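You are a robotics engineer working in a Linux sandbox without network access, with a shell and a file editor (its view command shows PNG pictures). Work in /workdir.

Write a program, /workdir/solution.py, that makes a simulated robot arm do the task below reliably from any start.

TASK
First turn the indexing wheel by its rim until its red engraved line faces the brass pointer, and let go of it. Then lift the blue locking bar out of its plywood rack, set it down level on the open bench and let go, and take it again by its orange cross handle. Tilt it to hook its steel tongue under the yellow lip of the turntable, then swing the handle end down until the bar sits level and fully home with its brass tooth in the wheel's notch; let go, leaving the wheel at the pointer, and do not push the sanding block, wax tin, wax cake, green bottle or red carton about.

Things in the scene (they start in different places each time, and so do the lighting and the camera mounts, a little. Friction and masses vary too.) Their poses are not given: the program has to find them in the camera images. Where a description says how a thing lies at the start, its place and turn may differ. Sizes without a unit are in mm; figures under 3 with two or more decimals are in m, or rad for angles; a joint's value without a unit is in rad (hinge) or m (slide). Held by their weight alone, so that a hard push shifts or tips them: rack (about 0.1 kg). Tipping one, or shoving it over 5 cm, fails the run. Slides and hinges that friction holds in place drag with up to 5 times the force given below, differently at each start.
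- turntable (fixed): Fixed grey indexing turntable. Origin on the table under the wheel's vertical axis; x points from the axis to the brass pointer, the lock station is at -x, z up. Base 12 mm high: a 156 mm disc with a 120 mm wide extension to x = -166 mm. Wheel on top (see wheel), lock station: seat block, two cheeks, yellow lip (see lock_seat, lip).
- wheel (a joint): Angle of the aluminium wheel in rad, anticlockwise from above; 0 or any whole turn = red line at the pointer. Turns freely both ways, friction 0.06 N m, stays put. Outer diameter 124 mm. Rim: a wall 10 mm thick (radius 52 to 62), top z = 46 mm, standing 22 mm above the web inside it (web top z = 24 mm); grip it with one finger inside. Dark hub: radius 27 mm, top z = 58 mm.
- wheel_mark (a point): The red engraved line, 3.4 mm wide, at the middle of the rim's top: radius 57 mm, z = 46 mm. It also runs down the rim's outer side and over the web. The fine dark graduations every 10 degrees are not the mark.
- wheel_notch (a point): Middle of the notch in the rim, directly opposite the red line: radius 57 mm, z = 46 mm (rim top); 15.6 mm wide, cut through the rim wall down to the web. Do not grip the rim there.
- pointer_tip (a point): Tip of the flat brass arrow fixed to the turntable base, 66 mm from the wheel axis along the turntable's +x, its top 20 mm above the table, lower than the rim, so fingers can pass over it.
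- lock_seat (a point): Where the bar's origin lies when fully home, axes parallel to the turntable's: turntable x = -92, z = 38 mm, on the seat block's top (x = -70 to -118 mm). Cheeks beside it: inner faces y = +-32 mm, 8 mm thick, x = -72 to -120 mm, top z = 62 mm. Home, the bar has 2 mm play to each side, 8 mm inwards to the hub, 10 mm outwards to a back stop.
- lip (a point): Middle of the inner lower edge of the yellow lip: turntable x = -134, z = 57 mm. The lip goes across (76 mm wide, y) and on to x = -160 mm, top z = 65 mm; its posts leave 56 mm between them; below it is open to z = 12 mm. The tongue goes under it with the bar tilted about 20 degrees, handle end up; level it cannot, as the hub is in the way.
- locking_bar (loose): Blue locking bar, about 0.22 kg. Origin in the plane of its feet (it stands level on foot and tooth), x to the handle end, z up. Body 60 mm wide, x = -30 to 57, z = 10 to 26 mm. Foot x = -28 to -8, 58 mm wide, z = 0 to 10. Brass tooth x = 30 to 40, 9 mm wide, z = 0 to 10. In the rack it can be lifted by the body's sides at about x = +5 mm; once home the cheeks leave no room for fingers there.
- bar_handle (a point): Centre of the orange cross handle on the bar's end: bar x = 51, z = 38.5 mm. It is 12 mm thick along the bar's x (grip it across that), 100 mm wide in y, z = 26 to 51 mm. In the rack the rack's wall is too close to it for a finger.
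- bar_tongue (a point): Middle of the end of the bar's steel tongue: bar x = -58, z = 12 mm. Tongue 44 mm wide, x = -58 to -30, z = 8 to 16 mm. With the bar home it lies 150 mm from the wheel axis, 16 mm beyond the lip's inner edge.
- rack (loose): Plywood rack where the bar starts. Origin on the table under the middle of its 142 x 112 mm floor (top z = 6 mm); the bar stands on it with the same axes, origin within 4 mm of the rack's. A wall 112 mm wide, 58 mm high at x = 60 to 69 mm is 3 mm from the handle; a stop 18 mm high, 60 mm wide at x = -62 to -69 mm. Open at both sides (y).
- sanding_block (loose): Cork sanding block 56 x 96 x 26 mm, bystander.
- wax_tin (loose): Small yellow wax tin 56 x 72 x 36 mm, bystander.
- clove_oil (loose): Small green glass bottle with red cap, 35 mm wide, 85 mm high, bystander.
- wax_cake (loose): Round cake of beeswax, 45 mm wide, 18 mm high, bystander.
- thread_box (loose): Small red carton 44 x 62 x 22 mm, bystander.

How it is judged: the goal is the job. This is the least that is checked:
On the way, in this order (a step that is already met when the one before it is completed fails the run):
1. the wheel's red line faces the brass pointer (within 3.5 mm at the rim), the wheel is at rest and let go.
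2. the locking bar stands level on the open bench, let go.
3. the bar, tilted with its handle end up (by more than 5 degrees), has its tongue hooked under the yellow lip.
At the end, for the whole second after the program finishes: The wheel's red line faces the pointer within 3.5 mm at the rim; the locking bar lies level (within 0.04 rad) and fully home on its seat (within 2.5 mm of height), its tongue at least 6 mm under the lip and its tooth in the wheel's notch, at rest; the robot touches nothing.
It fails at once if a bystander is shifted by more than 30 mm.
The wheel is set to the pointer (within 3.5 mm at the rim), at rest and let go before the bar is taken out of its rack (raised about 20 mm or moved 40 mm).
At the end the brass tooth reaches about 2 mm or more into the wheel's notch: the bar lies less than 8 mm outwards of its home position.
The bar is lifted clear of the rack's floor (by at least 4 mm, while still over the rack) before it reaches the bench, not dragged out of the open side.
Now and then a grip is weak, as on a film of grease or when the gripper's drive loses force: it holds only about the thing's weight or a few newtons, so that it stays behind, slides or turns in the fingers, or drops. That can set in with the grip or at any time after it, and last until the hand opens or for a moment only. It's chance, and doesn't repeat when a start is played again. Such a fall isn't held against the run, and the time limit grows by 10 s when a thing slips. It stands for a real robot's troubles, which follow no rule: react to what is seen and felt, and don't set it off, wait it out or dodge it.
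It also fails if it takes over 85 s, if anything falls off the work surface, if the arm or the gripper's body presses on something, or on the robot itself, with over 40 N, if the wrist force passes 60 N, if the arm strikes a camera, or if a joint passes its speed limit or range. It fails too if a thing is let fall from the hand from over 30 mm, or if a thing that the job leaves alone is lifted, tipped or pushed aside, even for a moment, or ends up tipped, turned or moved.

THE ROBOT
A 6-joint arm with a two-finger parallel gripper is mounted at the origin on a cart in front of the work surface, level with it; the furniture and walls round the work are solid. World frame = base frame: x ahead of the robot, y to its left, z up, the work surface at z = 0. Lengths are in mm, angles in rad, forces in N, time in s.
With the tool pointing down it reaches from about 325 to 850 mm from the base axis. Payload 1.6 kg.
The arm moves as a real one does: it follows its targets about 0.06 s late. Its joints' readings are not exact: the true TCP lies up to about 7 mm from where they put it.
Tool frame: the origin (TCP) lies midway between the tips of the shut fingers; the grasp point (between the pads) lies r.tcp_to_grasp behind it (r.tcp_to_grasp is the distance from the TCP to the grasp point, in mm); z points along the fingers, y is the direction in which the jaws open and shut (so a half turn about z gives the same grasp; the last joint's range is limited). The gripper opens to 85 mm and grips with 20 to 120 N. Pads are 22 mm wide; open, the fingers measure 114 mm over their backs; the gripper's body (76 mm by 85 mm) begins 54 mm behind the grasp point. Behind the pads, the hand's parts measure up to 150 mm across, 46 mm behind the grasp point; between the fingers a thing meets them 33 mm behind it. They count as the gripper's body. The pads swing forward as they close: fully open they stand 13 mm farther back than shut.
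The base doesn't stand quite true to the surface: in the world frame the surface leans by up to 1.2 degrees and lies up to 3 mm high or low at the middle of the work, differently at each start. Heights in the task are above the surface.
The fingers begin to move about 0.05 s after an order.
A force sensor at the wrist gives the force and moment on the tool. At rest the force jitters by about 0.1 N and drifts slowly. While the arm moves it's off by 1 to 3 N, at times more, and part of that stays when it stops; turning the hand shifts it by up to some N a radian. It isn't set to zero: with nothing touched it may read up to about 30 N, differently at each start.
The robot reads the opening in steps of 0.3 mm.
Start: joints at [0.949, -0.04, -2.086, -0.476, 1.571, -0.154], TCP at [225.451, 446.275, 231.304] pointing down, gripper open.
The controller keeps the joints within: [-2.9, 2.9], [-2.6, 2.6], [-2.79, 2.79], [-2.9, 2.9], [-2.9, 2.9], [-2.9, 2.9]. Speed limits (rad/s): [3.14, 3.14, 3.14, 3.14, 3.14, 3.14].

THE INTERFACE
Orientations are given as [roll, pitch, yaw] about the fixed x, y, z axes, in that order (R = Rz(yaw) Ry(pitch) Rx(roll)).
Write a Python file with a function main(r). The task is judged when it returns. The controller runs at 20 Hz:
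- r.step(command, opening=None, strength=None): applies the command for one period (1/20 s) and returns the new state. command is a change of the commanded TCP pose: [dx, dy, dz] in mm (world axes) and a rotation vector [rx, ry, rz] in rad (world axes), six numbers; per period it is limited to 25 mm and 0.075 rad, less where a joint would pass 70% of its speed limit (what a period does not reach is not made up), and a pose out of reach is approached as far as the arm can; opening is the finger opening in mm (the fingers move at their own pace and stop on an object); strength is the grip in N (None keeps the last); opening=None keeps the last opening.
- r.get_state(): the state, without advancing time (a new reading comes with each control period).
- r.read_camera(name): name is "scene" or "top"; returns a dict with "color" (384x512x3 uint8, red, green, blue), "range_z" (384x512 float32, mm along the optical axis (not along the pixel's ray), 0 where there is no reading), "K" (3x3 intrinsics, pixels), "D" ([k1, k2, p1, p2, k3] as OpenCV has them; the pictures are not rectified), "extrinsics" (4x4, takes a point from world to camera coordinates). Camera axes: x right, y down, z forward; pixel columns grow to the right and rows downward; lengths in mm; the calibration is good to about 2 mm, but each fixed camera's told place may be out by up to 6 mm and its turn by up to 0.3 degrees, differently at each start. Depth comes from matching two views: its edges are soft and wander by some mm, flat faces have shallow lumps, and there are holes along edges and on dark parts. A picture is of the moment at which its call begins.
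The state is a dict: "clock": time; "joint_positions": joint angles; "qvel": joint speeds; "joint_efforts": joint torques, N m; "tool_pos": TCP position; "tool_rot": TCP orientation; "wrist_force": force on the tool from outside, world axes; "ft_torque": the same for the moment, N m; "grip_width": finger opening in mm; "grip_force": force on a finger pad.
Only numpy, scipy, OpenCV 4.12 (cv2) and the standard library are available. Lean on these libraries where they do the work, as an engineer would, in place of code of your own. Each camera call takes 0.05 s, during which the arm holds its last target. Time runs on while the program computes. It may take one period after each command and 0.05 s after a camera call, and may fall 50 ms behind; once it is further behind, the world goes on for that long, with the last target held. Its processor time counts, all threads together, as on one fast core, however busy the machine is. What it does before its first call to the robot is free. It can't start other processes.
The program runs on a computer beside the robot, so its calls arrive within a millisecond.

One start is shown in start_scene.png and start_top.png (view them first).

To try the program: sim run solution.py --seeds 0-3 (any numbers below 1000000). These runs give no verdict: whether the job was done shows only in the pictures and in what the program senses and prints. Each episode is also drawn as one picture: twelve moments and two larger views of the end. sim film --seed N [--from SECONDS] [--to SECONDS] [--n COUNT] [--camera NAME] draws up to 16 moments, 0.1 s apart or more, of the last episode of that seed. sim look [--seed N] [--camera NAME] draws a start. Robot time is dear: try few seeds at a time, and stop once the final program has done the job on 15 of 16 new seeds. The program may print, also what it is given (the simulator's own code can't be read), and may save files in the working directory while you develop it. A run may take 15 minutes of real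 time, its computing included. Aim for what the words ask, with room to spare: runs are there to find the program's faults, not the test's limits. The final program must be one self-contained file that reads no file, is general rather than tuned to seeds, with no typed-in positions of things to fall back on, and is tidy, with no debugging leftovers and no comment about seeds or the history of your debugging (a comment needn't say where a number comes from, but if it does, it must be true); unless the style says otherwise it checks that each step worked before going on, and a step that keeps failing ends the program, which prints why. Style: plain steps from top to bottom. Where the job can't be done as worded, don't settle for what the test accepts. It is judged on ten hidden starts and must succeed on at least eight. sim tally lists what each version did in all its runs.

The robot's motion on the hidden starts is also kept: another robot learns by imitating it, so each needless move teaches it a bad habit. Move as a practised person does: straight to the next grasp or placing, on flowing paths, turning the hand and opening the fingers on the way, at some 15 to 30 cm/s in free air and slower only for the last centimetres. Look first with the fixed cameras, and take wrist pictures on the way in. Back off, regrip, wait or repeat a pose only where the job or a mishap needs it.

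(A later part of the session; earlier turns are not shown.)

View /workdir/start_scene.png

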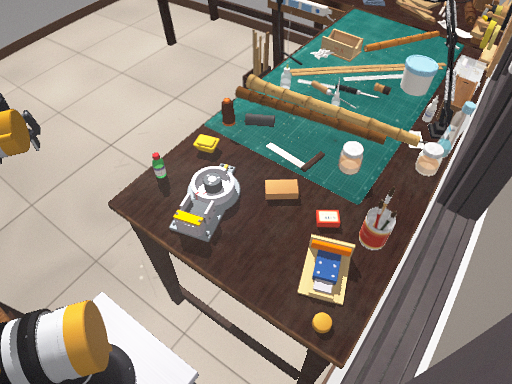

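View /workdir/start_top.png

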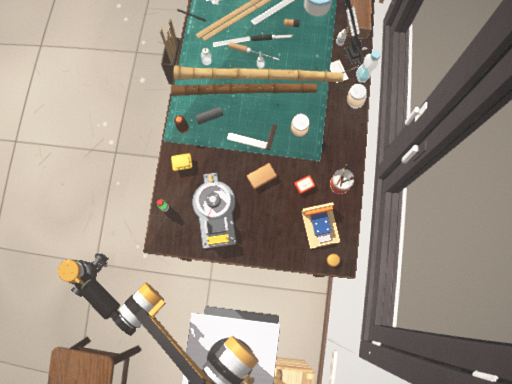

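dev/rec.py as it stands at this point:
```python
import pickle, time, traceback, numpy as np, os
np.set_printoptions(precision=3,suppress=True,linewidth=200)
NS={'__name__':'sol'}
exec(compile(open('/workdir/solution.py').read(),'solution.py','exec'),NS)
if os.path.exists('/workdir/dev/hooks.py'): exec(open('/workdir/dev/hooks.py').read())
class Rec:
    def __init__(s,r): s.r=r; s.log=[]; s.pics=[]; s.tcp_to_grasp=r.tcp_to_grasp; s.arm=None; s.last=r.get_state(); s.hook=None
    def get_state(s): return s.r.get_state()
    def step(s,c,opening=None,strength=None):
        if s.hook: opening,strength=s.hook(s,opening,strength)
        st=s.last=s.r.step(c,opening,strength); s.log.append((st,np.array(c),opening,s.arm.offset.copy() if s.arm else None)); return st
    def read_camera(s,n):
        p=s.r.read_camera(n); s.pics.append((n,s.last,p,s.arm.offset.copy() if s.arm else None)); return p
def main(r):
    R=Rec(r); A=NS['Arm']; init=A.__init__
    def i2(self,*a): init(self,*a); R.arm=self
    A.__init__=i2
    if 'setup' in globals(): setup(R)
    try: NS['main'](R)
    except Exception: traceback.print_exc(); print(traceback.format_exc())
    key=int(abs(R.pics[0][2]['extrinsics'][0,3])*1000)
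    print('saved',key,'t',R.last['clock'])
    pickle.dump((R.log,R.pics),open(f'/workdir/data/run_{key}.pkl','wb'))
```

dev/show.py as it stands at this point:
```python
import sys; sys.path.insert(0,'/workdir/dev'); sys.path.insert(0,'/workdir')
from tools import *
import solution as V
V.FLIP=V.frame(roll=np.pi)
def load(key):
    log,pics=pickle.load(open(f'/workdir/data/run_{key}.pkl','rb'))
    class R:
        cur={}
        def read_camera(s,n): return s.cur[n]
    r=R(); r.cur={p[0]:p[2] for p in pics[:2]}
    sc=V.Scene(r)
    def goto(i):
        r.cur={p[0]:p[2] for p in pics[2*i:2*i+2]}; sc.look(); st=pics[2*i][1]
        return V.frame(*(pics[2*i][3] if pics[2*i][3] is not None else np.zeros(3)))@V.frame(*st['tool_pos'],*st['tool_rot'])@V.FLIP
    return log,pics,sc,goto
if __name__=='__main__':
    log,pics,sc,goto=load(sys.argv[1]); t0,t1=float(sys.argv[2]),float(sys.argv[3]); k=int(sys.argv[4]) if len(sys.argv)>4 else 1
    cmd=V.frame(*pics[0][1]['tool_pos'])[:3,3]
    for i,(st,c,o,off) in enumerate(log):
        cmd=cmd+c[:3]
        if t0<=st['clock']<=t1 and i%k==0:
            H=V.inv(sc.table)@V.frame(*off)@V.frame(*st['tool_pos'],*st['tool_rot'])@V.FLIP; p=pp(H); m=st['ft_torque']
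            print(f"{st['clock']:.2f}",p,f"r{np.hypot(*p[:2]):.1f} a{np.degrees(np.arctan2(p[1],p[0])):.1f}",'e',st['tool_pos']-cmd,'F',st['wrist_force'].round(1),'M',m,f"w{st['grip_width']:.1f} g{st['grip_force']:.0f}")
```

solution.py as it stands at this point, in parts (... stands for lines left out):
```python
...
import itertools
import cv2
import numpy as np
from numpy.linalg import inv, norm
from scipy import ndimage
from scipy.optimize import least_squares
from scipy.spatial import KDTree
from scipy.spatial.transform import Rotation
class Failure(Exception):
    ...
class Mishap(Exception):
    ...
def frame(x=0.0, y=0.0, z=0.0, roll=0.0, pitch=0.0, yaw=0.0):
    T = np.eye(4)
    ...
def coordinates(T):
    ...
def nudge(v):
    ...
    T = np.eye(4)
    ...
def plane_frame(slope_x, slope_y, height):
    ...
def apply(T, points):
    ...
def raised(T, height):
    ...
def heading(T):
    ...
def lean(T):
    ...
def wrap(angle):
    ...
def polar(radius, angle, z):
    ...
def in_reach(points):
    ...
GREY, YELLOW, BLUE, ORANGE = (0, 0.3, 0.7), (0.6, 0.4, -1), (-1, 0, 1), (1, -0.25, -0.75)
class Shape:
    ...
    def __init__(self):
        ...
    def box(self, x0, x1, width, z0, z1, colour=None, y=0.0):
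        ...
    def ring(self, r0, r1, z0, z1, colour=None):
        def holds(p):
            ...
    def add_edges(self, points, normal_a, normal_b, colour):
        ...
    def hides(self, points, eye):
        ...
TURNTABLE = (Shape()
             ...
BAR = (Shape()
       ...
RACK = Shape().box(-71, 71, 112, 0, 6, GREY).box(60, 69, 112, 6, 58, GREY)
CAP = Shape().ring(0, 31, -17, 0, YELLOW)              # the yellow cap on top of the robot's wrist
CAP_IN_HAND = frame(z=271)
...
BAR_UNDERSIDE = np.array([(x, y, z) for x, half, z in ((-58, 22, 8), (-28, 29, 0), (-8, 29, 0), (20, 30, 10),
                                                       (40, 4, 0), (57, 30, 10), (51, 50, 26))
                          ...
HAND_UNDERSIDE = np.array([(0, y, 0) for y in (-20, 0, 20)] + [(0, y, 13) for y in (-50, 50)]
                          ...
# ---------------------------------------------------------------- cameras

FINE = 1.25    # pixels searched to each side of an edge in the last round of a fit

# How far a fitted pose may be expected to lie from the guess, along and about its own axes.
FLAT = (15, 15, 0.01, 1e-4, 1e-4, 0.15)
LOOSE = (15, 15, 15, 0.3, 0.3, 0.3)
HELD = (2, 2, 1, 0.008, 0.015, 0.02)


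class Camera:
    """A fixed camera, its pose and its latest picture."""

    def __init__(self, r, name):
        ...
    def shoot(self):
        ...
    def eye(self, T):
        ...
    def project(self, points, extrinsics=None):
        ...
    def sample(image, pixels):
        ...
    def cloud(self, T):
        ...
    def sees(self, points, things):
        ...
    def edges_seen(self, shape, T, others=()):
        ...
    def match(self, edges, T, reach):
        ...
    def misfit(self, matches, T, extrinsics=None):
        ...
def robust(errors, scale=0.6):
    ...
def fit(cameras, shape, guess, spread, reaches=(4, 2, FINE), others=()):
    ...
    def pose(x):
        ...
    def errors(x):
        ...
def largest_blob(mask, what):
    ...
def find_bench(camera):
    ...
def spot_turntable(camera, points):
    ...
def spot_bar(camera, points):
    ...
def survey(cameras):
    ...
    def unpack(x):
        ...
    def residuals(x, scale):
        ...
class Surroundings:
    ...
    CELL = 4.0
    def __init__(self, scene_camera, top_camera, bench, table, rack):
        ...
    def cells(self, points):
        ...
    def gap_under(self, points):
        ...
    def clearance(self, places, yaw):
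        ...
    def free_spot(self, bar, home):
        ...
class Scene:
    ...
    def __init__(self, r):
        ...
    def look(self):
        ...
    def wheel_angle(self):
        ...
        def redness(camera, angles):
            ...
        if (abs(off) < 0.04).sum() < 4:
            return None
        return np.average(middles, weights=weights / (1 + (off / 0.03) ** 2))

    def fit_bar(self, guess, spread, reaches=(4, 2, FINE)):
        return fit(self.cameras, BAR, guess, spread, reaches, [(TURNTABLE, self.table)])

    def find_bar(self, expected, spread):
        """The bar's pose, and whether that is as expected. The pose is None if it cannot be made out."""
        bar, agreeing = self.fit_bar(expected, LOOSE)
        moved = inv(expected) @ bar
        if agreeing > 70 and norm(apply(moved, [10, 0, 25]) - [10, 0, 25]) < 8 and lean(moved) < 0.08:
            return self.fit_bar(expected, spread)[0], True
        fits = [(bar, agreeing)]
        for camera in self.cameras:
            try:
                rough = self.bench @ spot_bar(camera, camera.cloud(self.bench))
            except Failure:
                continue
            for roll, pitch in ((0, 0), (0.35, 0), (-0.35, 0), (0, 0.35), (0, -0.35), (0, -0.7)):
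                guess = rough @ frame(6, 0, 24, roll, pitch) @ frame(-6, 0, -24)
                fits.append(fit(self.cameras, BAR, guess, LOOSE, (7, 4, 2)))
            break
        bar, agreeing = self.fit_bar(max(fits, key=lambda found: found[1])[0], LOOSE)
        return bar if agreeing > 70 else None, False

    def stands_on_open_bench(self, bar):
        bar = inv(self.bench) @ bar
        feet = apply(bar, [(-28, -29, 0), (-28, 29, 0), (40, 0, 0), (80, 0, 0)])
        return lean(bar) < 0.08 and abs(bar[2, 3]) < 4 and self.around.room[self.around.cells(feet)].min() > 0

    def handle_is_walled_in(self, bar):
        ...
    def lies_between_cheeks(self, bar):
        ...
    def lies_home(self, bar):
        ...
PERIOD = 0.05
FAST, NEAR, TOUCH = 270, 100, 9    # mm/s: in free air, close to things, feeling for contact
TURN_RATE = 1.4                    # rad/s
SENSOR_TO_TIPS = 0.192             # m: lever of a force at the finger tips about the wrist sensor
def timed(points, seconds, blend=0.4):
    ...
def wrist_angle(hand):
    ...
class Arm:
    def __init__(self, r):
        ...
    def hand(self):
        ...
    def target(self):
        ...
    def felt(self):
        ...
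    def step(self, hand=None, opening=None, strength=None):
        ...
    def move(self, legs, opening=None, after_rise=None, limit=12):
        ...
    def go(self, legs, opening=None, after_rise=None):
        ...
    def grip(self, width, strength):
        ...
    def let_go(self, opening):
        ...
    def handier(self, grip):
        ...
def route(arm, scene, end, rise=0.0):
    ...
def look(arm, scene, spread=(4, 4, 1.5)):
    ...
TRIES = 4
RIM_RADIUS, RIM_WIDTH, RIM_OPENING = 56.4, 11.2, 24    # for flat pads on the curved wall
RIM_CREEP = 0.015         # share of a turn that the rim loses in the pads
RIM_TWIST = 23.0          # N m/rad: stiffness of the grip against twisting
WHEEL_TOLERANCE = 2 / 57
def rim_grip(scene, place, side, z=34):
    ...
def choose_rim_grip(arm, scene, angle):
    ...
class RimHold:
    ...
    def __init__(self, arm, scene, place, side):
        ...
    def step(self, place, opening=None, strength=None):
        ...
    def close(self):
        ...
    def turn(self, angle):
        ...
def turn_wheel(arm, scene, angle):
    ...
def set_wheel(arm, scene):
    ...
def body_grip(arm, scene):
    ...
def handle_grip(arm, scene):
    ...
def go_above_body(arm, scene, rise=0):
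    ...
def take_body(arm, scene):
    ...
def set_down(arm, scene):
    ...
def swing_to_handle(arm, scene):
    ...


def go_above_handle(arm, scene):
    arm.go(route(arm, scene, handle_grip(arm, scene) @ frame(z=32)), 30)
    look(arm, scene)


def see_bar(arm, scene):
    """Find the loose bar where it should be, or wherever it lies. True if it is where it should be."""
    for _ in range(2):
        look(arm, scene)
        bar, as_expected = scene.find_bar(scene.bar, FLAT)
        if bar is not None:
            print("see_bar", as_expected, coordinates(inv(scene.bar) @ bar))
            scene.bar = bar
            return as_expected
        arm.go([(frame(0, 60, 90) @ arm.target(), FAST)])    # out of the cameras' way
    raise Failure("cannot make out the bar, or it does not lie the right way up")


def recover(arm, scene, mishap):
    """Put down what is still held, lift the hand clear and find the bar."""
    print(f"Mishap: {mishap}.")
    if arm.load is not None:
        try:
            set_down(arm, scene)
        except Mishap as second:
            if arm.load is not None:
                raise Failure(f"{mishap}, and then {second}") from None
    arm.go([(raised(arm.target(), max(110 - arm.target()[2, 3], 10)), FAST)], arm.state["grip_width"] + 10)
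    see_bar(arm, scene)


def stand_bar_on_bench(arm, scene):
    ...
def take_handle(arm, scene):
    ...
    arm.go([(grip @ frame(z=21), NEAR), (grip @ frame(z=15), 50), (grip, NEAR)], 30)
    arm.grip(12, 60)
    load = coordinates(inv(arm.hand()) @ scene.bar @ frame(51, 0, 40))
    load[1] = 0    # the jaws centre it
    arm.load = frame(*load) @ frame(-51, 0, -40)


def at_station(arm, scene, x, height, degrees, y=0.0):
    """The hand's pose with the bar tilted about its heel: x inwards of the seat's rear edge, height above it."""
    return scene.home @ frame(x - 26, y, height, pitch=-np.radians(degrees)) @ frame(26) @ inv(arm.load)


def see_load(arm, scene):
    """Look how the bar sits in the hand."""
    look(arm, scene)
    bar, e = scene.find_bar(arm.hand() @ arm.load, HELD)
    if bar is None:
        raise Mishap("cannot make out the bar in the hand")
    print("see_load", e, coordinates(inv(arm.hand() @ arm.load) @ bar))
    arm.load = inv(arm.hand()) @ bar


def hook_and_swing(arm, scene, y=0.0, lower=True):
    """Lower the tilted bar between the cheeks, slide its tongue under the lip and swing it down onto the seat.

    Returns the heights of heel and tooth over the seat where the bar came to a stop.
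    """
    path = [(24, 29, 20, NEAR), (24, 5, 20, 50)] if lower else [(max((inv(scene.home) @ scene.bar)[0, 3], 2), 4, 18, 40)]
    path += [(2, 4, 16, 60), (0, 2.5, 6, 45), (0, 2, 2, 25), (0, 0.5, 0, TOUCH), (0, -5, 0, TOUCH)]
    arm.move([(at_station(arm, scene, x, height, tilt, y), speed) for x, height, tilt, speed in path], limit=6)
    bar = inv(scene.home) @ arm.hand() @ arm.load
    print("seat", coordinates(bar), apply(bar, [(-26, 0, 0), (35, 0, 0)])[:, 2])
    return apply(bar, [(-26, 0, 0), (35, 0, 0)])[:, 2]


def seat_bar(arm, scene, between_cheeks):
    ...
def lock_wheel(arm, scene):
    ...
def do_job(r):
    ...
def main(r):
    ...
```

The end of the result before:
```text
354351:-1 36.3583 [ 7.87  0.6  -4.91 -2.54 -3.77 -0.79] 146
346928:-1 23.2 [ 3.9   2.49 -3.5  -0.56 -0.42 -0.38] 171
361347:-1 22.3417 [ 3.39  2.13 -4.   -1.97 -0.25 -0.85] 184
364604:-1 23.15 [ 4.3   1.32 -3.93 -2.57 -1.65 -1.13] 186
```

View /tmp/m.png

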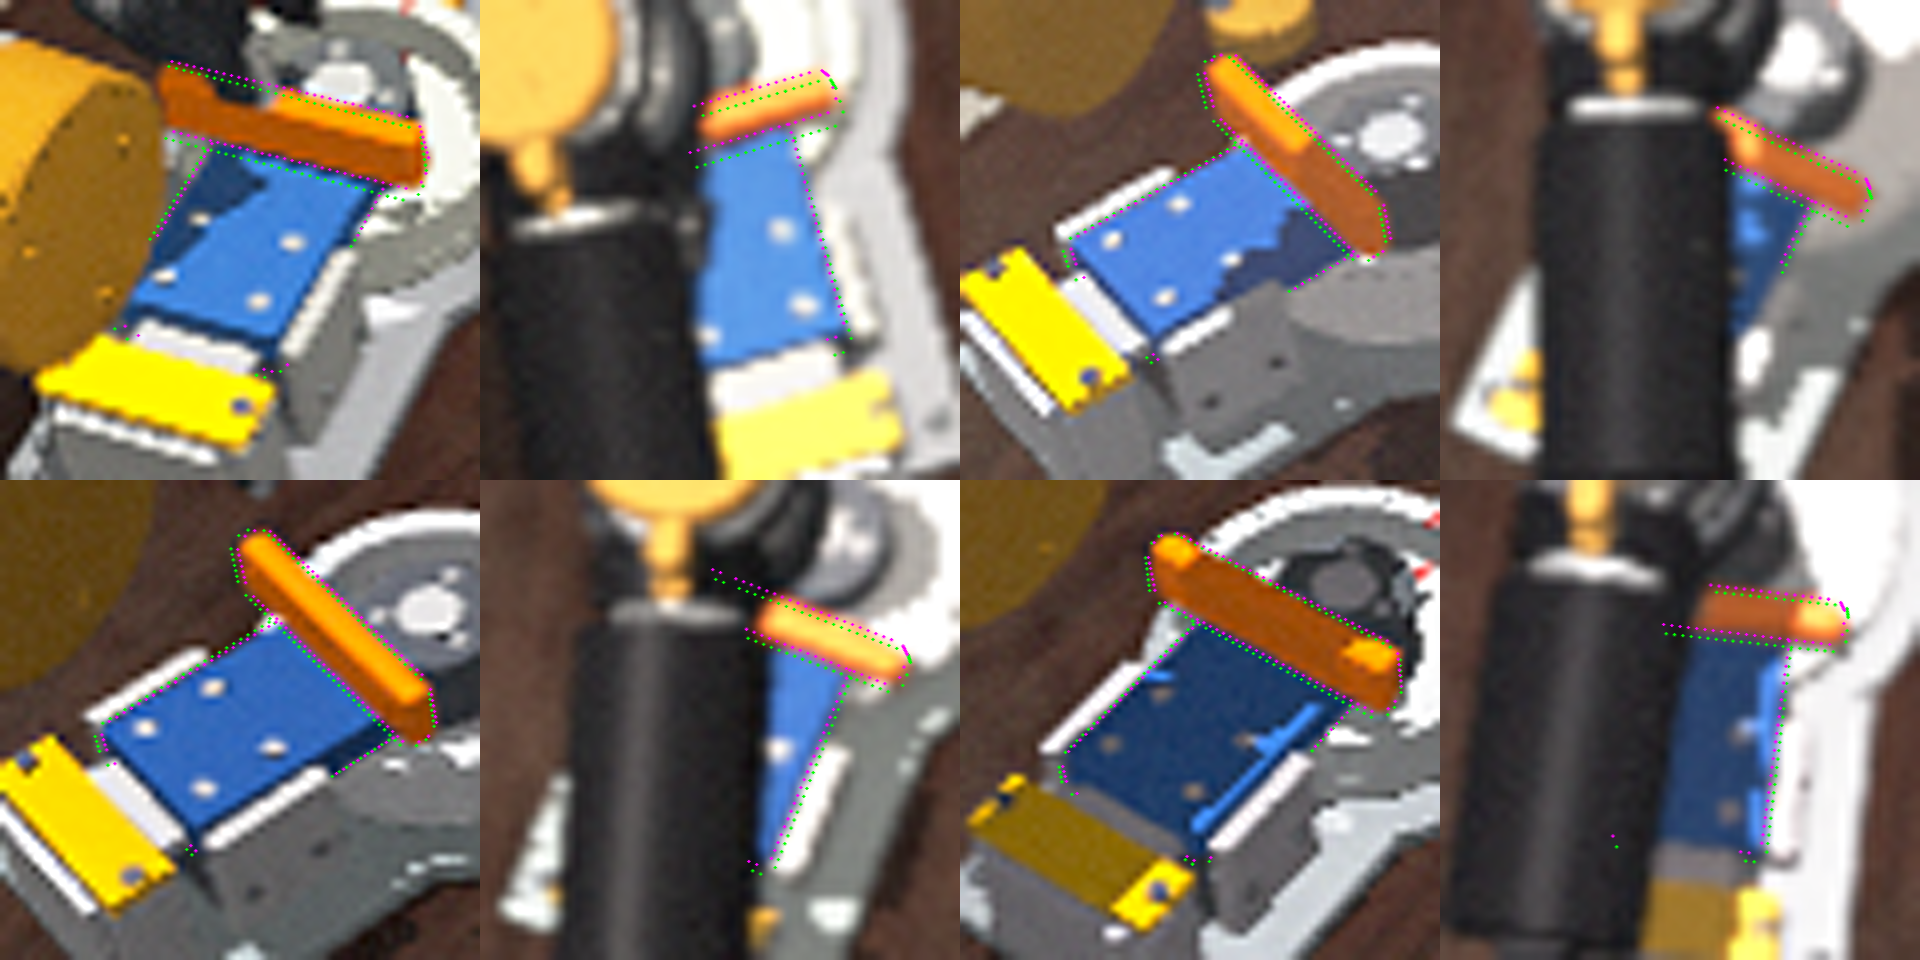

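```bash
cd /workdir; python3 - <<'E'
s=open('solution.py').read()
a=s.index("    def find_bar(self"); b=s.index("    def stands_on_open_bench")
s=s[:a]+'''    def sees_bar_at(self, expected):
        """Whether the pictures show the bar's body and handle within a few mm of an expected pose."""
        bar, agreeing = self.fit_bar(expected, CLOSE)
        ends = [(-30, 0, 26), (51, 0, 40)]
        print("   sees", agreeing, apply(inv(expected) @ bar, ends) - ends, coordinates(inv(expected) @ bar)[3:])
        return agreeing > 70 and abs(apply(inv(expected) @ bar, ends) - ends).max() < 6

    def search_bar(self):
        """The bar's pose wherever it lies, or None if it cannot be made out the right way up."""
        for camera in self.cameras:
            try:
                rough = self.bench @ spot_bar(camera, camera.cloud(self.bench))
            except Failure:
                continue
            fits = [fit(self.cameras, BAR, rough @ frame(6, 0, 24, roll, pitch) @ frame(-6, 0, -24), LOOSE, (7, 4, 2))
                    for roll, pitch in ((0, 0), (0.35, 0), (-0.35, 0), (0, 0.35), (0, -0.35), (0, -0.7))]
            bar, agreeing = self.fit_bar(max(fits, key=lambda found: found[1])[0], LOOSE)
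            if agreeing > 70:
                return bar
        return None

'''+s[b:]
s=s.replace("HELD = (2, 2, 1, 0.008, 0.015, 0.02)","CLOSE = (4, 4, 3, 0.03, 0.06, 0.06)")
a=s.index("def see_bar("); b=s.index("def recover(")
s=s[:a]+'''def see_bar(arm, scene):
    """Find the loose bar where it should be, or wherever it lies. True if it is where it should be."""
    for _ in range(2):
        look(arm, scene)
        as_expected = scene.sees_bar_at(scene.bar)
        bar = scene.fit_bar(scene.bar, FLAT)[0] if as_expected else scene.search_bar()
        if bar is not None:
            print("see_bar", as_expected, coordinates(inv(scene.bar) @ bar))
            scene.bar = bar
            return as_expected
        arm.go([(frame(0, 60, 90) @ arm.target(), FAST)])    # out of the cameras' way
    raise Failure("cannot make out the bar, or it does not lie the right way up")


'''+s[b:]
a=s.index("def see_load("); b=s.index("def hook_and_swing(")
s=s[:a]+'''def see_load(arm, scene):
    """Look whether the bar has shifted in the hand."""
    look(arm, scene)
    if not scene.sees_bar_at(arm.hand() @ arm.load):
        bar = scene.search_bar()
        if bar is None:
            raise Mishap("cannot make out the bar in the hand")
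        arm.load = inv(arm.hand()) @ bar


'''+s[b:]
open('solution.py','w').write(s)
E
cat >> dev/hooks.py <<'E'
    sb=S['seat_bar']
    def sb2(arm,scene,b):
        sb(arm,scene,b); at=lambda *a:S['at_station'](arm,scene,*a)
        now=lambda: S['coordinates'](np.linalg.inv(scene.home)@arm.hand()@arm.load)
        z=now()[2]+1.6; arm.move([(at(0,z,0),20)]); out=[]
        for sg,x0 in ((1,2),(-1,-3)):
            arm.move([(at(x0,z,0),30)]); arm.step(); arm.step(); f0=arm.felt()
            for k in range(50):
                arm.step(at(x0+sg*k*.25,z,0))
                if abs((arm.felt()-f0)[:3]@scene.home[:3,0])>1.5: break
            out.append(now()[0])
        print('PROBE x stops',np.array(out),'err',np.mean(out)+1)
        arm.move([(at(-1,z,0),30)]); arm.step(); f0=arm.felt(); f=S['frame']
        for k in range(30):
            arm.step(at(-1,z-k*.1,0))
            if (arm.felt()-f0)[2]>2.0: break
        z=now()[2]; print('z',z); z=z+.3
        for k in range(40):
            arm.step(scene.home@f(-9,0,z,pitch=k*.0015)@f(8)@np.linalg.inv(arm.load))
            if (arm.felt()-f0)[2]>6.0: break
        print('PROBE tip',now()[4],arm.felt()-f0)
    S['seat_bar']=sb2
E
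sim run dev/rec.py --seeds 4-7
```

```text
seed 4: ran (32.97 s, 0.32 s of it while the program computed)
  peaks (forces smoothed over 0.04 s; joint_speed as a share of its limit): {'wrist_N': 25.94, 'joint_speed': 0.44}
  printed:
    twist 0.29883975440412835 end -76.79126231127537 rest None
    The red line is -0.6 mm from the pointer.
    down [ 3.34   0.142 -0.25  -0.002 -0.01  -0.001]
       sees 173 [[-0.711 -1.938  0.802]
     [-1.236 -1.563  3.551]] [ 0.004 -0.034  0.005]
    see_bar True [ 0.381 -1.486  0.     0.    -0.     0.01 ]
       sees 203 [[ 2.923  1.5   -1.029]
     [ 2.669  1.723  0.363]] [-0.011 -0.017  0.001]
    PROBE walls [ 1.509 -3.005] centre -0.7478722889472073
    seat [ 1.569  0.506 -0.232  0.002 -0.002 -0.001] [-0.289 -0.154]
    PROBE x stops [  4.526 -13.395] err -3.434170773539904
    z 0.4718811269869505
    PROBE tip 0.055768030542351354 [ 0.725 -0.187 -0.678  0.005]
       sees 177 [[ 5.716  2.644 -2.394]
     [ 5.559  2.201 -1.524]] [-0.012 -0.011 -0.008]
    see_bar True [ 5.183  1.526 -0.    -0.    -0.    -0.005]
    Done: the bar is home. -0.09847064203438712
    saved 354978 t 31.5667
seed 5: ran (43.7 s, 0.45 s of it while the program computed)
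  peaks (forces smoothed over 0.04 s; joint_speed as a share of its limit): {'wrist_N': 20.19, 'joint_speed': 0.45}
  printed:
    twist 1.2327282576079368 end 59.5797912696748 rest -0.44729364544940375
    The red line is -0.5 mm from the pointer.
    down [ 2.018  0.106  1.812 -0.003 -0.007 -0.002]
       sees 165 [[ 0.495 -2.111  1.652]
     [ 0.113 -2.222  3.708]] [-0.005 -0.025 -0.002]
    see_bar True [ 1.898 -1.111  0.    -0.    -0.     0.003]
       sees 183 [[ 3.394  1.734 -1.857]
     [ 3.12   2.827 -0.396]] [-0.019 -0.018  0.01 ]
    PROBE walls [ 1.388 -3.087] centre -0.8492818434627222
    seat [ 1.695  0.21  -0.665  0.002 -0.003  0.   ] [-0.733 -0.573]
    PROBE x stops [  4.075 -13.897] err -3.910888654067392
    z 0.11814250957569783
    PROBE tip 0.055193888683531256 [ 0.467 -0.101 -0.308  0.041]
       sees 176 [[ 6.156  2.897 -2.473]
     [ 5.992  2.576 -1.561]] [-0.02  -0.011 -0.007]
    see_bar False [ 8.145  2.305 -4.541 -0.072 -0.046 -0.026]
    PROBE blocked
    seat [ 9.107  1.513 -0.479 -0.057 -0.095 -0.018] [-2.941  2.836]
    PROBE x stops [  6.494 -11.483] err -1.4943010808428028
    z 0.5971226230911739
    PROBE tip 0.053660344007268934 [ 0.388  0.034  0.22  -0.1  ]
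       sees 179 [[ 5.46   1.577 -2.684]
     [ 5.272  0.9   -1.652]] [-0.018 -0.013 -0.011]
    see_bar True [ 4.81   0.094 -0.    -0.    -0.    -0.004]
    Done: the bar is home. 1.14286540302778
    saved 340484 t 42.3
seed 6: ran (70.91 s, 0.76 s of it while the program computed)
  peaks (forces smoothed over 0.04 s; joint_speed as a share of its limit): {'wrist_N': 42.39, 'joint_speed': 0.47}
  printed:
    twist 1.9981172839571142 end -93.08405452942267 rest None
    The red line is -0.4 mm from the pointer.
    down [ 3.564  0.73  -0.004 -0.003 -0.01   0.001]
       sees 158 [[ 0.38  -0.952  1.322]
     [ 0.026 -0.974  3.238]] [-0.008 -0.024 -0.002]
    see_bar True [ 1.673 -0.303  0.    -0.    -0.     0.002]
       sees 171 [[ 3.616  1.199 -1.097]
     [ 3.34   2.221  0.384]] [-0.014 -0.018  0.01 ]
    PROBE walls [ 2.3   -2.273] centre 0.013490974830717928
    seat [ 2.752  1.27  -1.438  0.005 -0.005 -0.001] [-1.56  -1.272]
    PROBE x stops [  4.131 -13.322] err -3.5953640503376327
    z -0.24207816551270867
    PROBE tip 0.054801889939335435 [ 1.348 -0.2   -2.968 -0.015]
       sees 185 [[ 7.324  2.907 -1.927]
     [ 7.402  2.526 -2.387]] [-0.017  0.006 -0.008]
    see_bar False [ 8.302  2.902 -3.807 -0.061 -0.008 -0.029]
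    PROBE blocked
    seat [ 8.152  3.022 -3.419 -0.057 -0.017 -0.027] [-3.852 -2.836]
    PROBE x stops [  6.405 -11.576] err -1.58537078878447
    z 1.4383314672976013
    PROBE tip 0.053078981036065453 [-0.321 -1.052 -0.382  0.01 ]
       sees 185 [[ 7.023  2.11  -2.066]
     [ 7.083  1.651 -2.426]] [-0.017  0.004 -0.009]
    see_bar False [ 8.078  1.706 -3.912 -0.066 -0.015 -0.03 ]
    PROBE blocked
    seat [ 8.344  1.992 -3.504 -0.061 -0.023 -0.028] [-4.1   -2.702]
    PROBE x stops [  6.489 -11.596] err -1.5536259518286641
    z 1.59470811483461
    PROBE tip 0.05363224896610097 [ 2.516 -1.063 -2.609  0.062]
       sees 187 [[ 6.753  2.219 -2.072]
     [ 6.798  1.749 -2.343]] [-0.016  0.003 -0.009]
    see_bar False [ 7.81   1.921 -3.866 -0.058 -0.016 -0.028]
    PROBE blocked
    seat [ 8.246  1.842 -0.616 -0.045 -0.059 -0.023] [-2.146  1.443]
    PROBE x stops [  6.126 -11.901] err -1.887594297472063
    z 2.4169336003634427
    PROBE tip 0.05449300177044636 [ 1.613 -0.613 -3.574  0.025]
       sees 188 [[ 7.167  2.259 -1.953]
     [ 7.235  1.882 -2.354]] [-0.017  0.005 -0.008]
    see_bar False [ 8.138  2.071 -3.751 -0.061 -0.01  -0.027]
    Stopped: the bar will not go home.
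    saved 341548 t 69.5083
seed 7: ran (85.88 s, 0.68 s of it while the program computed)
  peaks (forces smoothed over 0.04 s; joint_speed as a share of its limit): {'wrist_N': 24.28, 'joint_speed': 0.45}
  printed:
    twist 2.3338661440643906 end 33.08678454650466 rest 0.23967321401749628
    The red line is -0.4 mm from the pointer.
    Mishap: the bar met something on its way.
    down [ 1.49   1.034  0.328 -0.003 -0.01   0.001]
       sees 158 [[-0.238  0.92   1.074]
     [-0.36   1.34   1.759]] [-0.003 -0.008  0.005]
    see_bar True [ 0.607  1.781  0.    -0.    -0.     0.008]
       sees 165 [[3.99  0.875 0.364]
     [3.786 1.279 1.488]] [-0.022 -0.014  0.001]
    PROBE walls [ 1.698 -2.738] centre -0.520334248310731
    seat [ 0.614  1.916 -1.323  0.006 -0.001  0.001] [-1.361 -1.272]
    PROBE x stops [  3.119 -14.786] err -4.83332016413253
    z -0.4477077089122474
    PROBE tip 0.057455754121525926 [ 2.435  0.576 -4.562 -0.031]
       sees 171 [[ 6.295  3.582 -1.228]
     [ 6.364  3.68  -1.634]] [-0.011  0.005 -0.001]
    see_bar False [ 7.54   4.337 -3.419 -0.036 -0.017 -0.014]
    PROBE blocked
    seat [ 7.535  4.271  1.819 -0.024 -0.07  -0.011] [-0.     4.268]
    PROBE x stops [  4.916 -13.01 ] err -3.046672373850903
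    z 3.8740378328513927
    PROBE tip 0.057081270572946874 [ 3.094 -1.182 -7.126  0.011]
       sees 181 [[ 6.657  2.25  -1.509]
     [ 6.759  1.56  -2.129]] [-0.016  0.008 -0.011]
    see_bar False [ 7.999  1.952 -3.854 -0.047 -0.029 -0.026]
    PROBE blocked
    seat [ 8.688  1.924  4.149 -0.031 -0.105 -0.021] [1.435 7.804]
    The bar stopped short of its seat.
       sees 174 [[ 4.036 -1.62  -0.352]
     [ 3.838 -1.484  0.746]] [-0.01  -0.014 -0.   ]
    PROBE walls [ 4.245 -0.145] centre 2.049772403968327
    seat [ 0.451  4.118 -1.181  0.008 -0.001  0.001] [-1.198 -1.16 ]
    PROBE x stops [  3.09  -14.854] err -4.881640928535113
    z 0.8768108576349221
    PROBE tip 0.057269406257042244 [ 1.172 -0.374 -1.978  0.004]
       sees 183 [[ 6.377  1.661 -1.225]
     [ 6.49   1.13  -1.907]] [-0.014  0.008 -0.009]
    see_bar False [ 7.632  1.513 -3.534 -0.044 -0.021 -0.022]
    PROBE blocked
    seat [12.692  0.688 13.849 -0.021 -0.171 -0.014] [ 9.414 19.82 ]
    The bar stopped short of its seat.
       sees 175 [[ 3.633 -1.388  0.958]
     [ 3.61  -1.361  1.093]] [-0.007 -0.002 -0.001]
    PROBE walls [ 4.021 -0.339] centre 1.84095831489163
    seat [ 1.008  3.648 -0.837  0.006 -0.002  0.001] [-0.898 -0.755]
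    PROBE x stops [  3.604 -14.474] err -4.435158387645647
    z 1.8110338940889648
    PROBE tip 0.05719854123109491 [ 2.282 -1.162 -4.562  0.032]
       sees 167 [[ 7.447  2.607 -1.244]
     [ 7.519  1.78  -1.69 ]] [-0.012  0.005 -0.012]
    see_bar False [ 8.898  2.659 -3.557 -0.039 -0.024 -0.025]
    Stopped: the bar will not go home.
    saved 347552 t 84.4833
seed 4 drawn, picture: /workdir/pics/film_29_4.png
seed 5 drawn, picture: /workdir/pics/film_29_5.png
seed 6 drawn, picture: /workdir/pics/film_29_6.png
seed 7 drawn, picture: /workdir/pics/film_29_7.png
4 run
```

```bash
cd /workdir; cat > /tmp/a.py <<'E'
import sys; sys.path.insert(0,'/workdir/dev')
from show import *
for key in (354978,340484,341548):
  log,pics,sc,goto=load(key); print(key,pp(sc.table))
  for i in range(1,min(len(pics)//2,8)):
    H=goto(i); cap,n=V.fit(sc.cameras,V.CAP,H@V.CAP_IN_HAND,(9,9,9,1e-4,1e-4,1e-4),(9,2,V.FINE))
    print(i,round(pics[2*i][1]['clock'],2),pp(H),'cap',cap[:3,3]-(H@V.CAP_IN_HAND)[:3,3]+pics[2*i][3],n,'used before',pics[2*i][3],'w',round(pics[2*i][1]['grip_width'],1))
E
python3 /tmp/a.py; python3 dev/show.py 354978 14.6 18.6 2; echo; python3 dev/show.py 347552 8.5 12.5 2
```

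```text
354978 [534.34  74.6    1.1   -0.44   0.77 -14.4 ]
1 2.72 [584.95 102.63  75.63   0.8   -0.26 120.45] cap [-3.04 -1.59  1.72] 105 used before [0. 0. 0.] w 24.0
2 6.57 [533.17  18.99  36.27  -0.09   0.79  -1.19] cap [-4.77 -2.95  4.01] 111 used before [-3.04 -1.59  1.72] w 7.5
3 7.92 [ 549.45 -125.34   68.1    -0.26    0.72    9.38] cap [-4.68 -1.99  2.84] 102 used before [-3.04 -1.59  1.72] w 85.1
4 12.92 [ 526.94 -295.28   69.45    0.54    0.33   75.38] cap [-6.68 -2.02  4.93] 106 used before [-4.32 -1.86  2.2 ] w 30.1
5 15.92 [504.74  84.45 140.11 -19.33   0.19  75.54] cap [-5.28 -0.89  1.54] 88 used before [-5.79 -2.    3.28] w 10.6
6 31.57 [497.47  85.99 160.78   3.97   0.3   75.46] cap [-3.78 -1.3   1.85] 98 used before [-5.8  -1.38  2.56] w 27.9
340484 [528.19 143.68   2.28   0.75   0.19  -7.37]
1 2.31 [503.16 191.74  77.87   0.56  -0.37  27.53] cap [ 2.47 -1.14  2.37] 101 used before [0. 0. 0.] w 24.0
2 5.36 [561.55 190.56  37.33   0.32   0.3  -37.71] cap [ 3.17 -2.07  3.22] 102 used before [ 2.47 -1.14  2.37] w 7.5
3 8.06 [ 509.13 -309.62   62.53    0.62    0.02   -8.34] cap [-0.14 -2.57  6.05] 101 used before [ 2.47 -1.14  2.37] w 85.1
4 13.06 [517.83 -42.02  66.29  -0.    -0.79  82.33] cap [ 1.23 -2.5   4.54] 101 used before [ 1.16 -2.52  3.86] w 30.1
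5 15.41 [496.42 146.07 140.97 -19.97  -1.09  82.52] cap [ 0.1  -2.2   2.74] 77 used before [ 1.38 -2.38  4.24] w 10.3
6 30.61 [489.64 147.93 161.01   3.34  -0.94  82.47] cap [ 1.7  -1.94  3.7 ] 95 used before [-0.11 -2.43  3.31] w 27.9
7 31.45 [495.44 152.89 104.83  -2.54   3.06  80.91] cap [ 1.74 -1.48  2.91] 95 used before [ 1.71 -1.91  3.58] w 30.1
341548 [548.61 152.45   1.85   0.17   0.68  -4.12]
1 2.35 [573.21 202.94  77.4    0.1   -0.97 155.74] cap [4.01 0.53 1.02] 96 used before [0. 0. 0.] w 24.0
2 6.75 [541.91  98.23  38.17   0.14   0.58  -7.17] cap [ 3.18 -1.86  2.3 ] 97 used before [4.01 0.53 1.02] w 7.5
3 9.7 [ 449.33 -318.65   68.86   -0.13    0.42   -7.02] cap [ 1.81 -2.25  2.64] 97 used before [4.01 0.53 1.02] w 85.1
4 15.7 [545.29 -44.97  69.21   0.37  -0.4   85.78] cap [ 2.77 -1.05  2.21] 110 used before [ 2.36 -2.1   1.5 ] w 30.1
5 18.05 [518.19 155.12 143.11 -19.55  -0.67  85.77] cap [ 0.89 -0.03  0.53] 95 used before [ 2.9  -0.98  1.92] w 10.3
6 33.95 [511.42 156.01 163.24   3.69  -0.52  85.58] cap [2.34 0.22 1.79] 85 used before [ 0.78 -0.17  0.87] w 27.9
7 34.8 [519.47 160.54 104.72   0.03   2.91  84.14] cap [2.76 0.81 0.99] 100 used before [2.46 0.37 1.45] w 30.1
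14.67 [  50.73 -262.21   76.69   -5.36   -0.08   90.4 ] r267.1 a-79.0 e [  0.73 -14.03  -4.88] F [-6.3 -0.7 -4.4] M [ 0.02  0.22 -0.09] w10.6 g62
14.77 [  42.83 -237.48   84.04   -6.74   -0.07   90.35] r241.3 a-79.8 e [  0.77 -14.08  -4.79] F [-5.3 -2.2 -5.3] M [ 0.01  0.25 -0.08] w10.6 g62
14.87 [  34.95 -212.55   91.3    -8.13   -0.11   90.31] r215.4 a-80.7 e [  0.89 -13.94  -4.74] F [-4.5 -1.  -5.8] M [ 0.02  0.28 -0.09] w10.6 g62
14.97 [  27.04 -187.64   98.52   -9.51   -0.14   90.28] r189.6 a-81.8 e [  0.98 -13.82  -4.72] F [-7.6  0.  -5.4] M [ 0.03  0.3  -0.09] w10.6 g62
15.07 [  19.11 -162.92  105.74  -10.88   -0.13   90.23] r164.0 a-83.3 e [  0.99 -13.88  -4.71] F [-6.9 -1.  -5.8] M [ 0.03  0.34 -0.1 ] w10.6 g62
15.17 [  11.18 -138.19  112.95  -12.26   -0.12   90.19] r138.6 a-85.4 e [  1.01 -13.92  -4.71] F [-6.2 -1.7 -6.2] M [ 0.04  0.37 -0.09] w10.6 g62
15.27 [   3.27 -113.44  120.13  -13.64   -0.11   90.15] r113.5 a-88.4 e [  1.05 -14.    -4.58] F [-6.2 -1.7 -3.4] M [ 0.06  0.4  -0.09] w10.6 g62
15.37 [ -4.64 -88.42 126.92 -15.04  -0.14  90.12] r88.5 a-93.0 e [  1.16 -14.    -3.96] F [-4.6 -2.6 -5.1] M [ 0.05  0.42 -0.1 ] w10.6 g62
15.47 [-12.71 -62.67 132.38 -16.43  -0.28  90.1 ] r63.9 a-101.5 e [  1.31 -13.58  -2.93] F [-7.7 -0.3 -3.7] M [ 0.06  0.44 -0.09] w10.6 g62
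15.57 [-20.67 -37.14 136.97 -17.94  -0.29  90.1 ] r42.5 a-119.1 e [  1.46 -12.91  -0.91] F [-7.  -2.  -4.4] M [ 0.07  0.46 -0.1 ] w10.6 g62
15.67 [-28.24 -13.8  139.   -19.18  -0.37  90.08] r31.4 a-154.0 e [ 1.01 -7.39  0.43] F [-6.1 -0.4 -5.5] M [ 0.21  0.53 -0.07] w10.6 g62
15.77 [-32.46  -1.1  139.05 -19.87  -0.36  90.09] r32.5 a-178.1 e [ 0.46 -0.76  0.8 ] F [-7.1  0.5 -5.2] M [ 0.25  0.55 -0.06] w10.6 g62
15.87 [-33.12   1.3  138.68 -20.08  -0.28  89.99] r33.1 a177.8 e [0.43 1.29 0.6 ] F [-6.4 -0.7 -4.7] M [ 0.13  0.54 -0.1 ] w10.6 g62
16.07 [-33.04   1.57 137.74 -20.13  -0.22  89.91] r33.1 a177.3 e [0.57 0.92 0.55] F [-6.7 -0.8 -4.6] M [ 0.09  0.53 -0.1 ] w10.6 g62
16.17 [-32.62   1.46 136.97 -20.2   -0.23  89.89] r32.6 a177.4 e [0.98 0.84 2.41] F [-6.9 -0.7 -4.2] M [ 0.09  0.52 -0.11] w10.6 g62
16.27 [-32.19   1.11 132.72 -20.24  -0.24  89.84] r32.2 a178.0 e [1.34 0.68 4.51] F [-6.8 -1.2 -4.6] M [ 0.1   0.52 -0.11] w10.6 g62
16.37 [-32.33   0.54 125.41 -20.16  -0.22  89.78] r32.3 a179.0 e [1.06 0.35 3.9 ] F [-6.2 -0.8 -5.6] M [ 0.09  0.54 -0.1 ] w10.6 g62
16.47 [-32.31   0.15 119.21 -20.14  -0.19  89.77] r32.3 a179.7 e [ 0.96 -0.01  2.97] F [-7.2 -1.  -4.8] M [ 0.09  0.53 -0.1 ] w10.6 g62
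16.57 [-32.17   0.03 114.23 -20.16  -0.2   89.77] r32.2 a180.0 e [ 1.07 -0.16  2.99] F [-6.2 -1.9 -5.1] M [ 0.11  0.52 -0.09] w10.6 g62
16.67 [-32.19   0.04 109.3  -20.16  -0.19  89.78] r32.2 a179.9 e [ 1.15 -0.17  3.01] F [-6.  -1.2 -5. ] M [ 0.1   0.52 -0.1 ] w10.6 g62
16.77 [-32.83  -0.27 104.5  -19.97  -0.13  89.77] r32.8 a-179.5 e [ 1.87 -0.68  2.37] F [-5.6 -0.6 -5.1] M [ 0.1   0.53 -0.09] w10.6 g62
16.87 [-35.12  -0.95 100.75 -19.22  -0.12  89.75] r35.1 a-178.5 e [ 3.45 -1.8   1.29] F [-6.2 -0.6 -5.3] M [ 0.07  0.49 -0.11] w10.6 g62
16.97 [-40.1   -0.9   97.97 -17.81  -0.08  89.8 ] r40.1 a-178.7 e [ 3.47 -1.76  0.19] F [-6.6 -0.7 -4.6] M [ 0.09  0.49 -0.1 ] w10.6 g62
17.07 [-44.12  -0.66  96.97 -16.7   -0.1   89.81] r44.1 a-179.1 e [ 2.39 -1.23  0.08] F [-6.1 -0.5 -4.7] M [ 0.08  0.48 -0.09] w10.6 g62
17.17 [-46.1    0.07  96.7  -16.23  -0.12  89.86] r46.1 a179.9 e [ 1.19 -0.18 -0.  ] F [-6.7 -0.5 -4.6] M [ 0.07  0.45 -0.1 ] w10.6 g62
17.27 [-46.43   0.26  96.79 -16.15  -0.15  89.85] r46.4 a179.7 e [0.93 0.09 0.09] F [-6.6 -1.1 -4.9] M [ 0.07  0.45 -0.1 ] w10.6 g62
17.37 [-46.38   0.16  96.92 -16.16  -0.16  89.83] r46.4 a179.8 e [ 0.95 -0.02  0.22] F [-6.5 -0.8 -4.8] M [ 0.07  0.46 -0.09] w10.6 g62
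17.47 [-46.4    0.15  96.97 -16.15  -0.16  89.8 ] r46.4 a179.8 e [ 0.86 -0.31  0.27] F [-6.2 -0.8 -4.8] M [ 0.07  0.44 -0.08] w10.6 g62
17.57 [-46.48   0.19  96.89 -16.13  -0.16  89.77] r46.5 a179.8 e [ 0.71 -0.55  0.2 ] F [-6.5 -0.7 -4.8] M [ 0.06  0.45 -0.09] w10.6 g62
17.67 [-46.69   0.5   96.79 -16.11  -0.17  89.77] r46.7 a179.4 e [ 0.51 -0.49  0.1 ] F [-6.  -0.6 -4.9] M [ 0.08  0.44 -0.09] w10.6 g62
17.77 [-46.93   0.88  96.69 -16.09  -0.17  89.79] r46.9 a178.9 e [ 0.29 -0.34  0.  ] F [-6.  -0.8 -4.8] M [ 0.07  0.44 -0.09] w10.6 g62
17.87 [-47.02   1.31  96.72 -16.09  -0.16  89.88] r47.0 a178.4 e [ 0.24 -0.2   0.03] F [-6.4 -0.9 -4.9] M [ 0.04  0.45 -0.09] w10.6 g62
17.97 [-46.68   1.4   96.97 -16.13  -0.13  89.87] r46.7 a178.3 e [ 0.52 -0.49  0.28] F [-6.7 -1.1 -4.8] M [-0.03  0.5  -0.08] w10.6 g62
18.07 [-46.22   1.3   97.24 -16.17  -0.14  89.78] r46.2 a178.4 e [ 0.87 -0.99  0.55] F [-6.5 -1.2 -4.6] M [-0.04  0.49 -0.08] w10.6 g62
18.17 [-46.06   1.39  97.43 -16.23  -0.04  89.76] r46.1 a178.3 e [ 0.97 -1.22  0.74] F [-6.3 -1.7 -4.9] M [-0.15  0.48 -0.08] w10.6 g62
18.27 [-46.04   1.58  97.5  -16.24  -0.04  89.76] r46.1 a178.0 e [ 1.1  -0.86  0.8 ] F [-6.5 -3.3 -5. ] M [-0.42  0.5  -0.07] w10.6 g62
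18.37 [-46.04   1.58  97.5  -16.24  -0.04  89.76] r46.1 a178.0 e [ 1.31 -0.02  0.79] F [-6.7 -3.2 -4.9] M [-0.43  0.5  -0.07] w10.6 g62
18.47 [-45.96   1.54  97.45 -16.2   -0.12  89.81] r46.0 a178.1 e [1.62 0.88 0.74] F [-6.8 -1.9 -5. ] M [-0.2   0.54 -0.08] w10.6 g62
18.57 [-46.11   1.36  97.32 -16.17  -0.22  89.86] r46.1 a178.3 e [1.51 1.06 0.61] F [-6.6 -1.4 -4.9] M [-0.01  0.45 -0.09] w10.6 g62

8.54 [  35.07 -387.55   35.78    0.08   -0.36   10.76] r389.1 a-84.8 e [0.91 1.11 9.62] F [ 0.1 -5.4 -0.5] M [-0.14 -0.02 -0.08] w85.1 g0
8.64 [  34.81 -387.22   23.94    0.09   -0.29   10.74] r388.8 a-84.9 e [0.67 1.46 5.95] F [ 1.8 -5.7  0. ] M [-0.14 -0.02 -0.08] w85.1 g0
8.74 [  34.72 -387.26   17.12    0.05   -0.3    10.72] r388.8 a-84.9 e [0.59 1.46 4.57] F [ 1.6 -6.4 -0.3] M [-0.14 -0.01 -0.07] w85.1 g0
8.84 [  34.5  -387.28   13.04    0.04   -0.29   10.71] r388.8 a-84.9 e [0.39 1.51 2.81] F [ 1.4 -6.5  0.1] M [-0.14 -0.01 -0.08] w85.1 g0
8.94 [  34.53 -387.32   11.94    0.02   -0.3    10.7 ] r388.9 a-84.9 e [0.41 1.47 1.98] F [ 1.2 -6.3  0.4] M [-0.14 -0.02 -0.08] w85.1 g0
9.04 [  34.6  -387.37   11.97    0.     -0.32   10.69] r388.9 a-84.9 e [0.48 1.42 2.01] F [ 1.4 -6.2  0.7] M [-0.14 -0.02 -0.08] w79.5 g0
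9.14 [  34.55 -387.37   11.94   -0.     -0.31   10.69] r388.9 a-84.9 e [0.43 1.43 1.98] F [ 1.8 -6.2  0.5] M [-0.15 -0.04 -0.08] w65.8 g0
9.24 [  34.57 -387.94   12.13   -0.16   -0.29   10.65] r389.5 a-84.9 e [0.35 0.85 2.16] F [ 1.8 -6.9  3.8] M [-0.2  -0.09 -0.08] w59.4 g25
9.34 [  34.56 -387.95   12.13   -0.15   -0.29   10.65] r389.5 a-84.9 e [0.34 0.85 0.92] F [ 1.6 -6.6  2.7] M [-0.15 -0.04 -0.08] w59.4 g25
9.44 [  32.58 -387.28   13.59    0.04    0.08   10.64] r388.6 a-85.2 e [-1.52  1.81 -6.61] F [ 0.4 -7.1 -4.5] M [-0.18  0.08 -0.08] w59.4 g25
9.54 [  32.87 -386.45   16.42   -0.04   -0.15   10.7 ] r387.8 a-85.1 e [0.4  0.72 2.98] F [ 1.9 -5.6 -2.3] M [-0.13 -0.02 -0.07] w59.4 g25
9.64 [  31.54 -385.61   15.35    0.08   -0.02   10.71] r386.9 a-85.3 e [-0.77  1.78 -2.18] F [ 1.5 -5.7 -2.9] M [-0.13 -0.   -0.08] w59.4 g25
9.74 [  31.23 -385.33   23.28    0.13    0.06   10.7 ] r386.6 a-85.4 e [-1.1   1.98 -9.27] F [ 1.3 -6.6 -4.2] M [-0.15  0.02 -0.07] w59.4 g25
9.84 [  31.39 -384.82   42.89    0.11    0.02   10.66] r386.1 a-85.3 e [ -0.84   0.72 -12.66] F [ 1.7 -5.9 -2.4] M [-0.18 -0.03 -0.08] w59.4 g25
9.94 [  31.4  -382.06   65.41   -0.05   -0.26   10.25] r383.3 a-85.3 e [ 0.73 -6.69 -6.21] F [  1.3 -12.2   0.5] M [-0.6   0.07 -0.1 ] w59.4 g25
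10.04 [  27.6  -367.41   76.15   -0.11   -0.41    9.5 ] r368.4 a-85.7 e [  2.16 -13.21   1.5 ] F [ 1.5 -7.3 -0.5] M [-0.29 -0.08 -0.09] w59.4 g25
10.14 [  19.41 -343.42   74.65    0.01   -0.21    8.4 ] r344.0 a-86.8 e [  1.54 -14.53   2.67] F [ 1.5 -6.6 -2.3] M [-0.18 -0.   -0.09] w59.4 g25
10.24 [  11.41 -316.38   70.91    0.03   -0.18    7.31] r316.6 a-87.9 e [  1.64 -12.96   2.87] F [ 1.3 -5.7 -2.2] M [-0.18  0.   -0.08] w59.4 g25
10.34 [   3.76 -290.19   66.14    0.11   -0.26    6.13] r290.2 a-89.3 e [  1.9  -11.92   4.  ] F [-0.  -6.4 -3. ] M [-0.15 -0.01 -0.08] w59.4 g25
10.44 [  -3.6  -265.56   60.87   -0.02   -0.41    4.91] r265.6 a-90.8 e [  2.17 -12.21   5.91] F [ 1.9 -7.5 -1.5] M [-0.15 -0.01 -0.09] w59.4 g25
10.54 [ -11.12 -240.75   54.06   -0.05   -0.49    3.71] r241.0 a-92.6 e [  2.33 -12.25   6.48] F [ 0.9 -7.7  0.7] M [-0.14 -0.   -0.09] w59.4 g25
10.64 [ -18.8  -215.94   46.71   -0.06   -0.53    2.52] r216.8 a-95.0 e [  2.33 -12.25   6.51] F [-0.1 -6.1  0.7] M [-0.15  0.01 -0.09] w59.4 g25
10.74 [ -26.3  -191.28   39.27    0.02   -0.57    1.38] r193.1 a-97.8 e [  2.2  -10.32   6.7 ] F [ 0.3 -5.7 -1.2] M [-0.14  0.02 -0.09] w59.4 g25
10.84 [ -32.29 -171.58   31.31    0.14   -0.6     0.55] r174.6 a-100.7 e [ 1.47 -4.02  7.4 ] F [-0.  -4.5 -0.2] M [-0.01  0.02 -0.08] w59.4 g25
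10.94 [ -35.05 -163.22   22.34    0.06   -0.6     0.18] r166.9 a-102.1 e [0.66 1.3  7.34] F [ 1.5 -5.7 -2.5] M [-0.05  0.01 -0.08] w59.4 g25
11.04 [ -35.92 -162.62   14.06   -0.04   -0.53    0.07] r166.5 a-102.5 e [-0.01  2.07  4.76] F [ 1.3 -5.4 -2.6] M [-0.15  0.02 -0.09] w59.4 g25
11.14 [ -36.35 -162.9     9.7    -0.09   -0.48    0.06] r166.9 a-102.6 e [-0.45  1.93  2.38] F [ 1.2 -6.3 -3.2] M [-0.15  0.02 -0.08] w59.4 g25
11.24 [ -36.38 -163.01    8.33   -0.11   -0.49    0.06] r167.0 a-102.6 e [-0.48  1.85  1.93] F [ 1.2 -6.7 -1.7] M [-0.15 -0.   -0.08] w59.4 g25
11.34 [ -36.44 -163.09    7.39   -0.12   -0.49    0.06] r167.1 a-102.6 e [-0.55  1.8   1.88] F [ 1.6 -6.6 -1.6] M [-0.15 -0.   -0.08] w59.4 g25
11.44 [ -36.22 -163.14    6.61   -0.14   -0.52    0.06] r167.1 a-102.5 e [-0.33  1.72  2.01] F [ 0.5 -6.5  0.4] M [-0.16  0.19 -0.1 ] w59.4 g25
11.54 [ -35.3  -163.56    6.49   -0.25   -0.67    0.06] r167.3 a-102.2 e [0.51 1.16 2.79] F [-0.1 -6.   5. ] M [-0.13  0.41 -0.12] w59.4 g26
11.64 [ -34.41 -163.76    6.45   -0.3    -0.83    0.07] r167.3 a-101.9 e [1.36 0.83 3.64] F [-0.8 -6.4 10.8] M [-0.25  0.65 -0.1 ] w59.4 g26
11.74 [ -33.99 -163.43    7.2    -0.38   -0.99    0.11] r166.9 a-101.7 e [0.45 0.24 0.47] F [ 1.  -7.5 -1.6] M [-0.17  0.   -0.1 ] w59.4 g25
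11.84 [ -33.83 -162.32    7.81   -0.22   -1.09    0.12] r165.8 a-101.8 e [0.79 1.3  1.11] F [ 1.4 -6.8  0.4] M [-0.15 -0.01 -0.08] w72.3 g0
11.94 [ -34.09 -162.37    7.98   -0.25   -1.09    0.11] r165.9 a-101.9 e [0.52 1.29 0.78] F [ 1.4 -6.5  0.2] M [-0.16 -0.01 -0.08] w77.3 g0
12.04 [ -34.34 -162.32   11.05   -0.26   -1.09    0.11] r165.9 a-101.9 e [ 0.25  1.32 -3.4 ] F [ 1.2 -5.9 -1.4] M [-0.15 -0.01 -0.08] w85.4 g0
12.14 [ -34.71 -162.08   23.77   -0.27   -1.      0.12] r165.8 a-102.1 e [ -0.18   1.4  -10.43] F [ 0.7 -5.8 -0.5] M [-0.14 -0.01 -0.09] w85.4 g0
12.24 [ -34.83 -161.63   47.2    -0.27   -1.01    0.12] r165.3 a-102.2 e [ -0.43   1.48 -13.51] F [ 1.5 -5.2  0.7] M [-0.15 -0.01 -0.1 ] w85.4 g0
12.34 [ -34.81 -161.08   73.81   -0.27   -1.04    0.13] r164.8 a-102.2 e [ -0.56   1.57 -12.76] F [ 1.1 -6.2  0.9] M [-0.14 -0.01 -0.08] w85.4 g0
12.44 [ -34.09 -160.55   97.37   -0.26   -1.19    0.14] r164.1 a-102.0 e [ 0.03  1.57 -7.14] F [ 0.1 -6.8  1.2] M [-0.14 -0.03 -0.08] w85.4 g0
```

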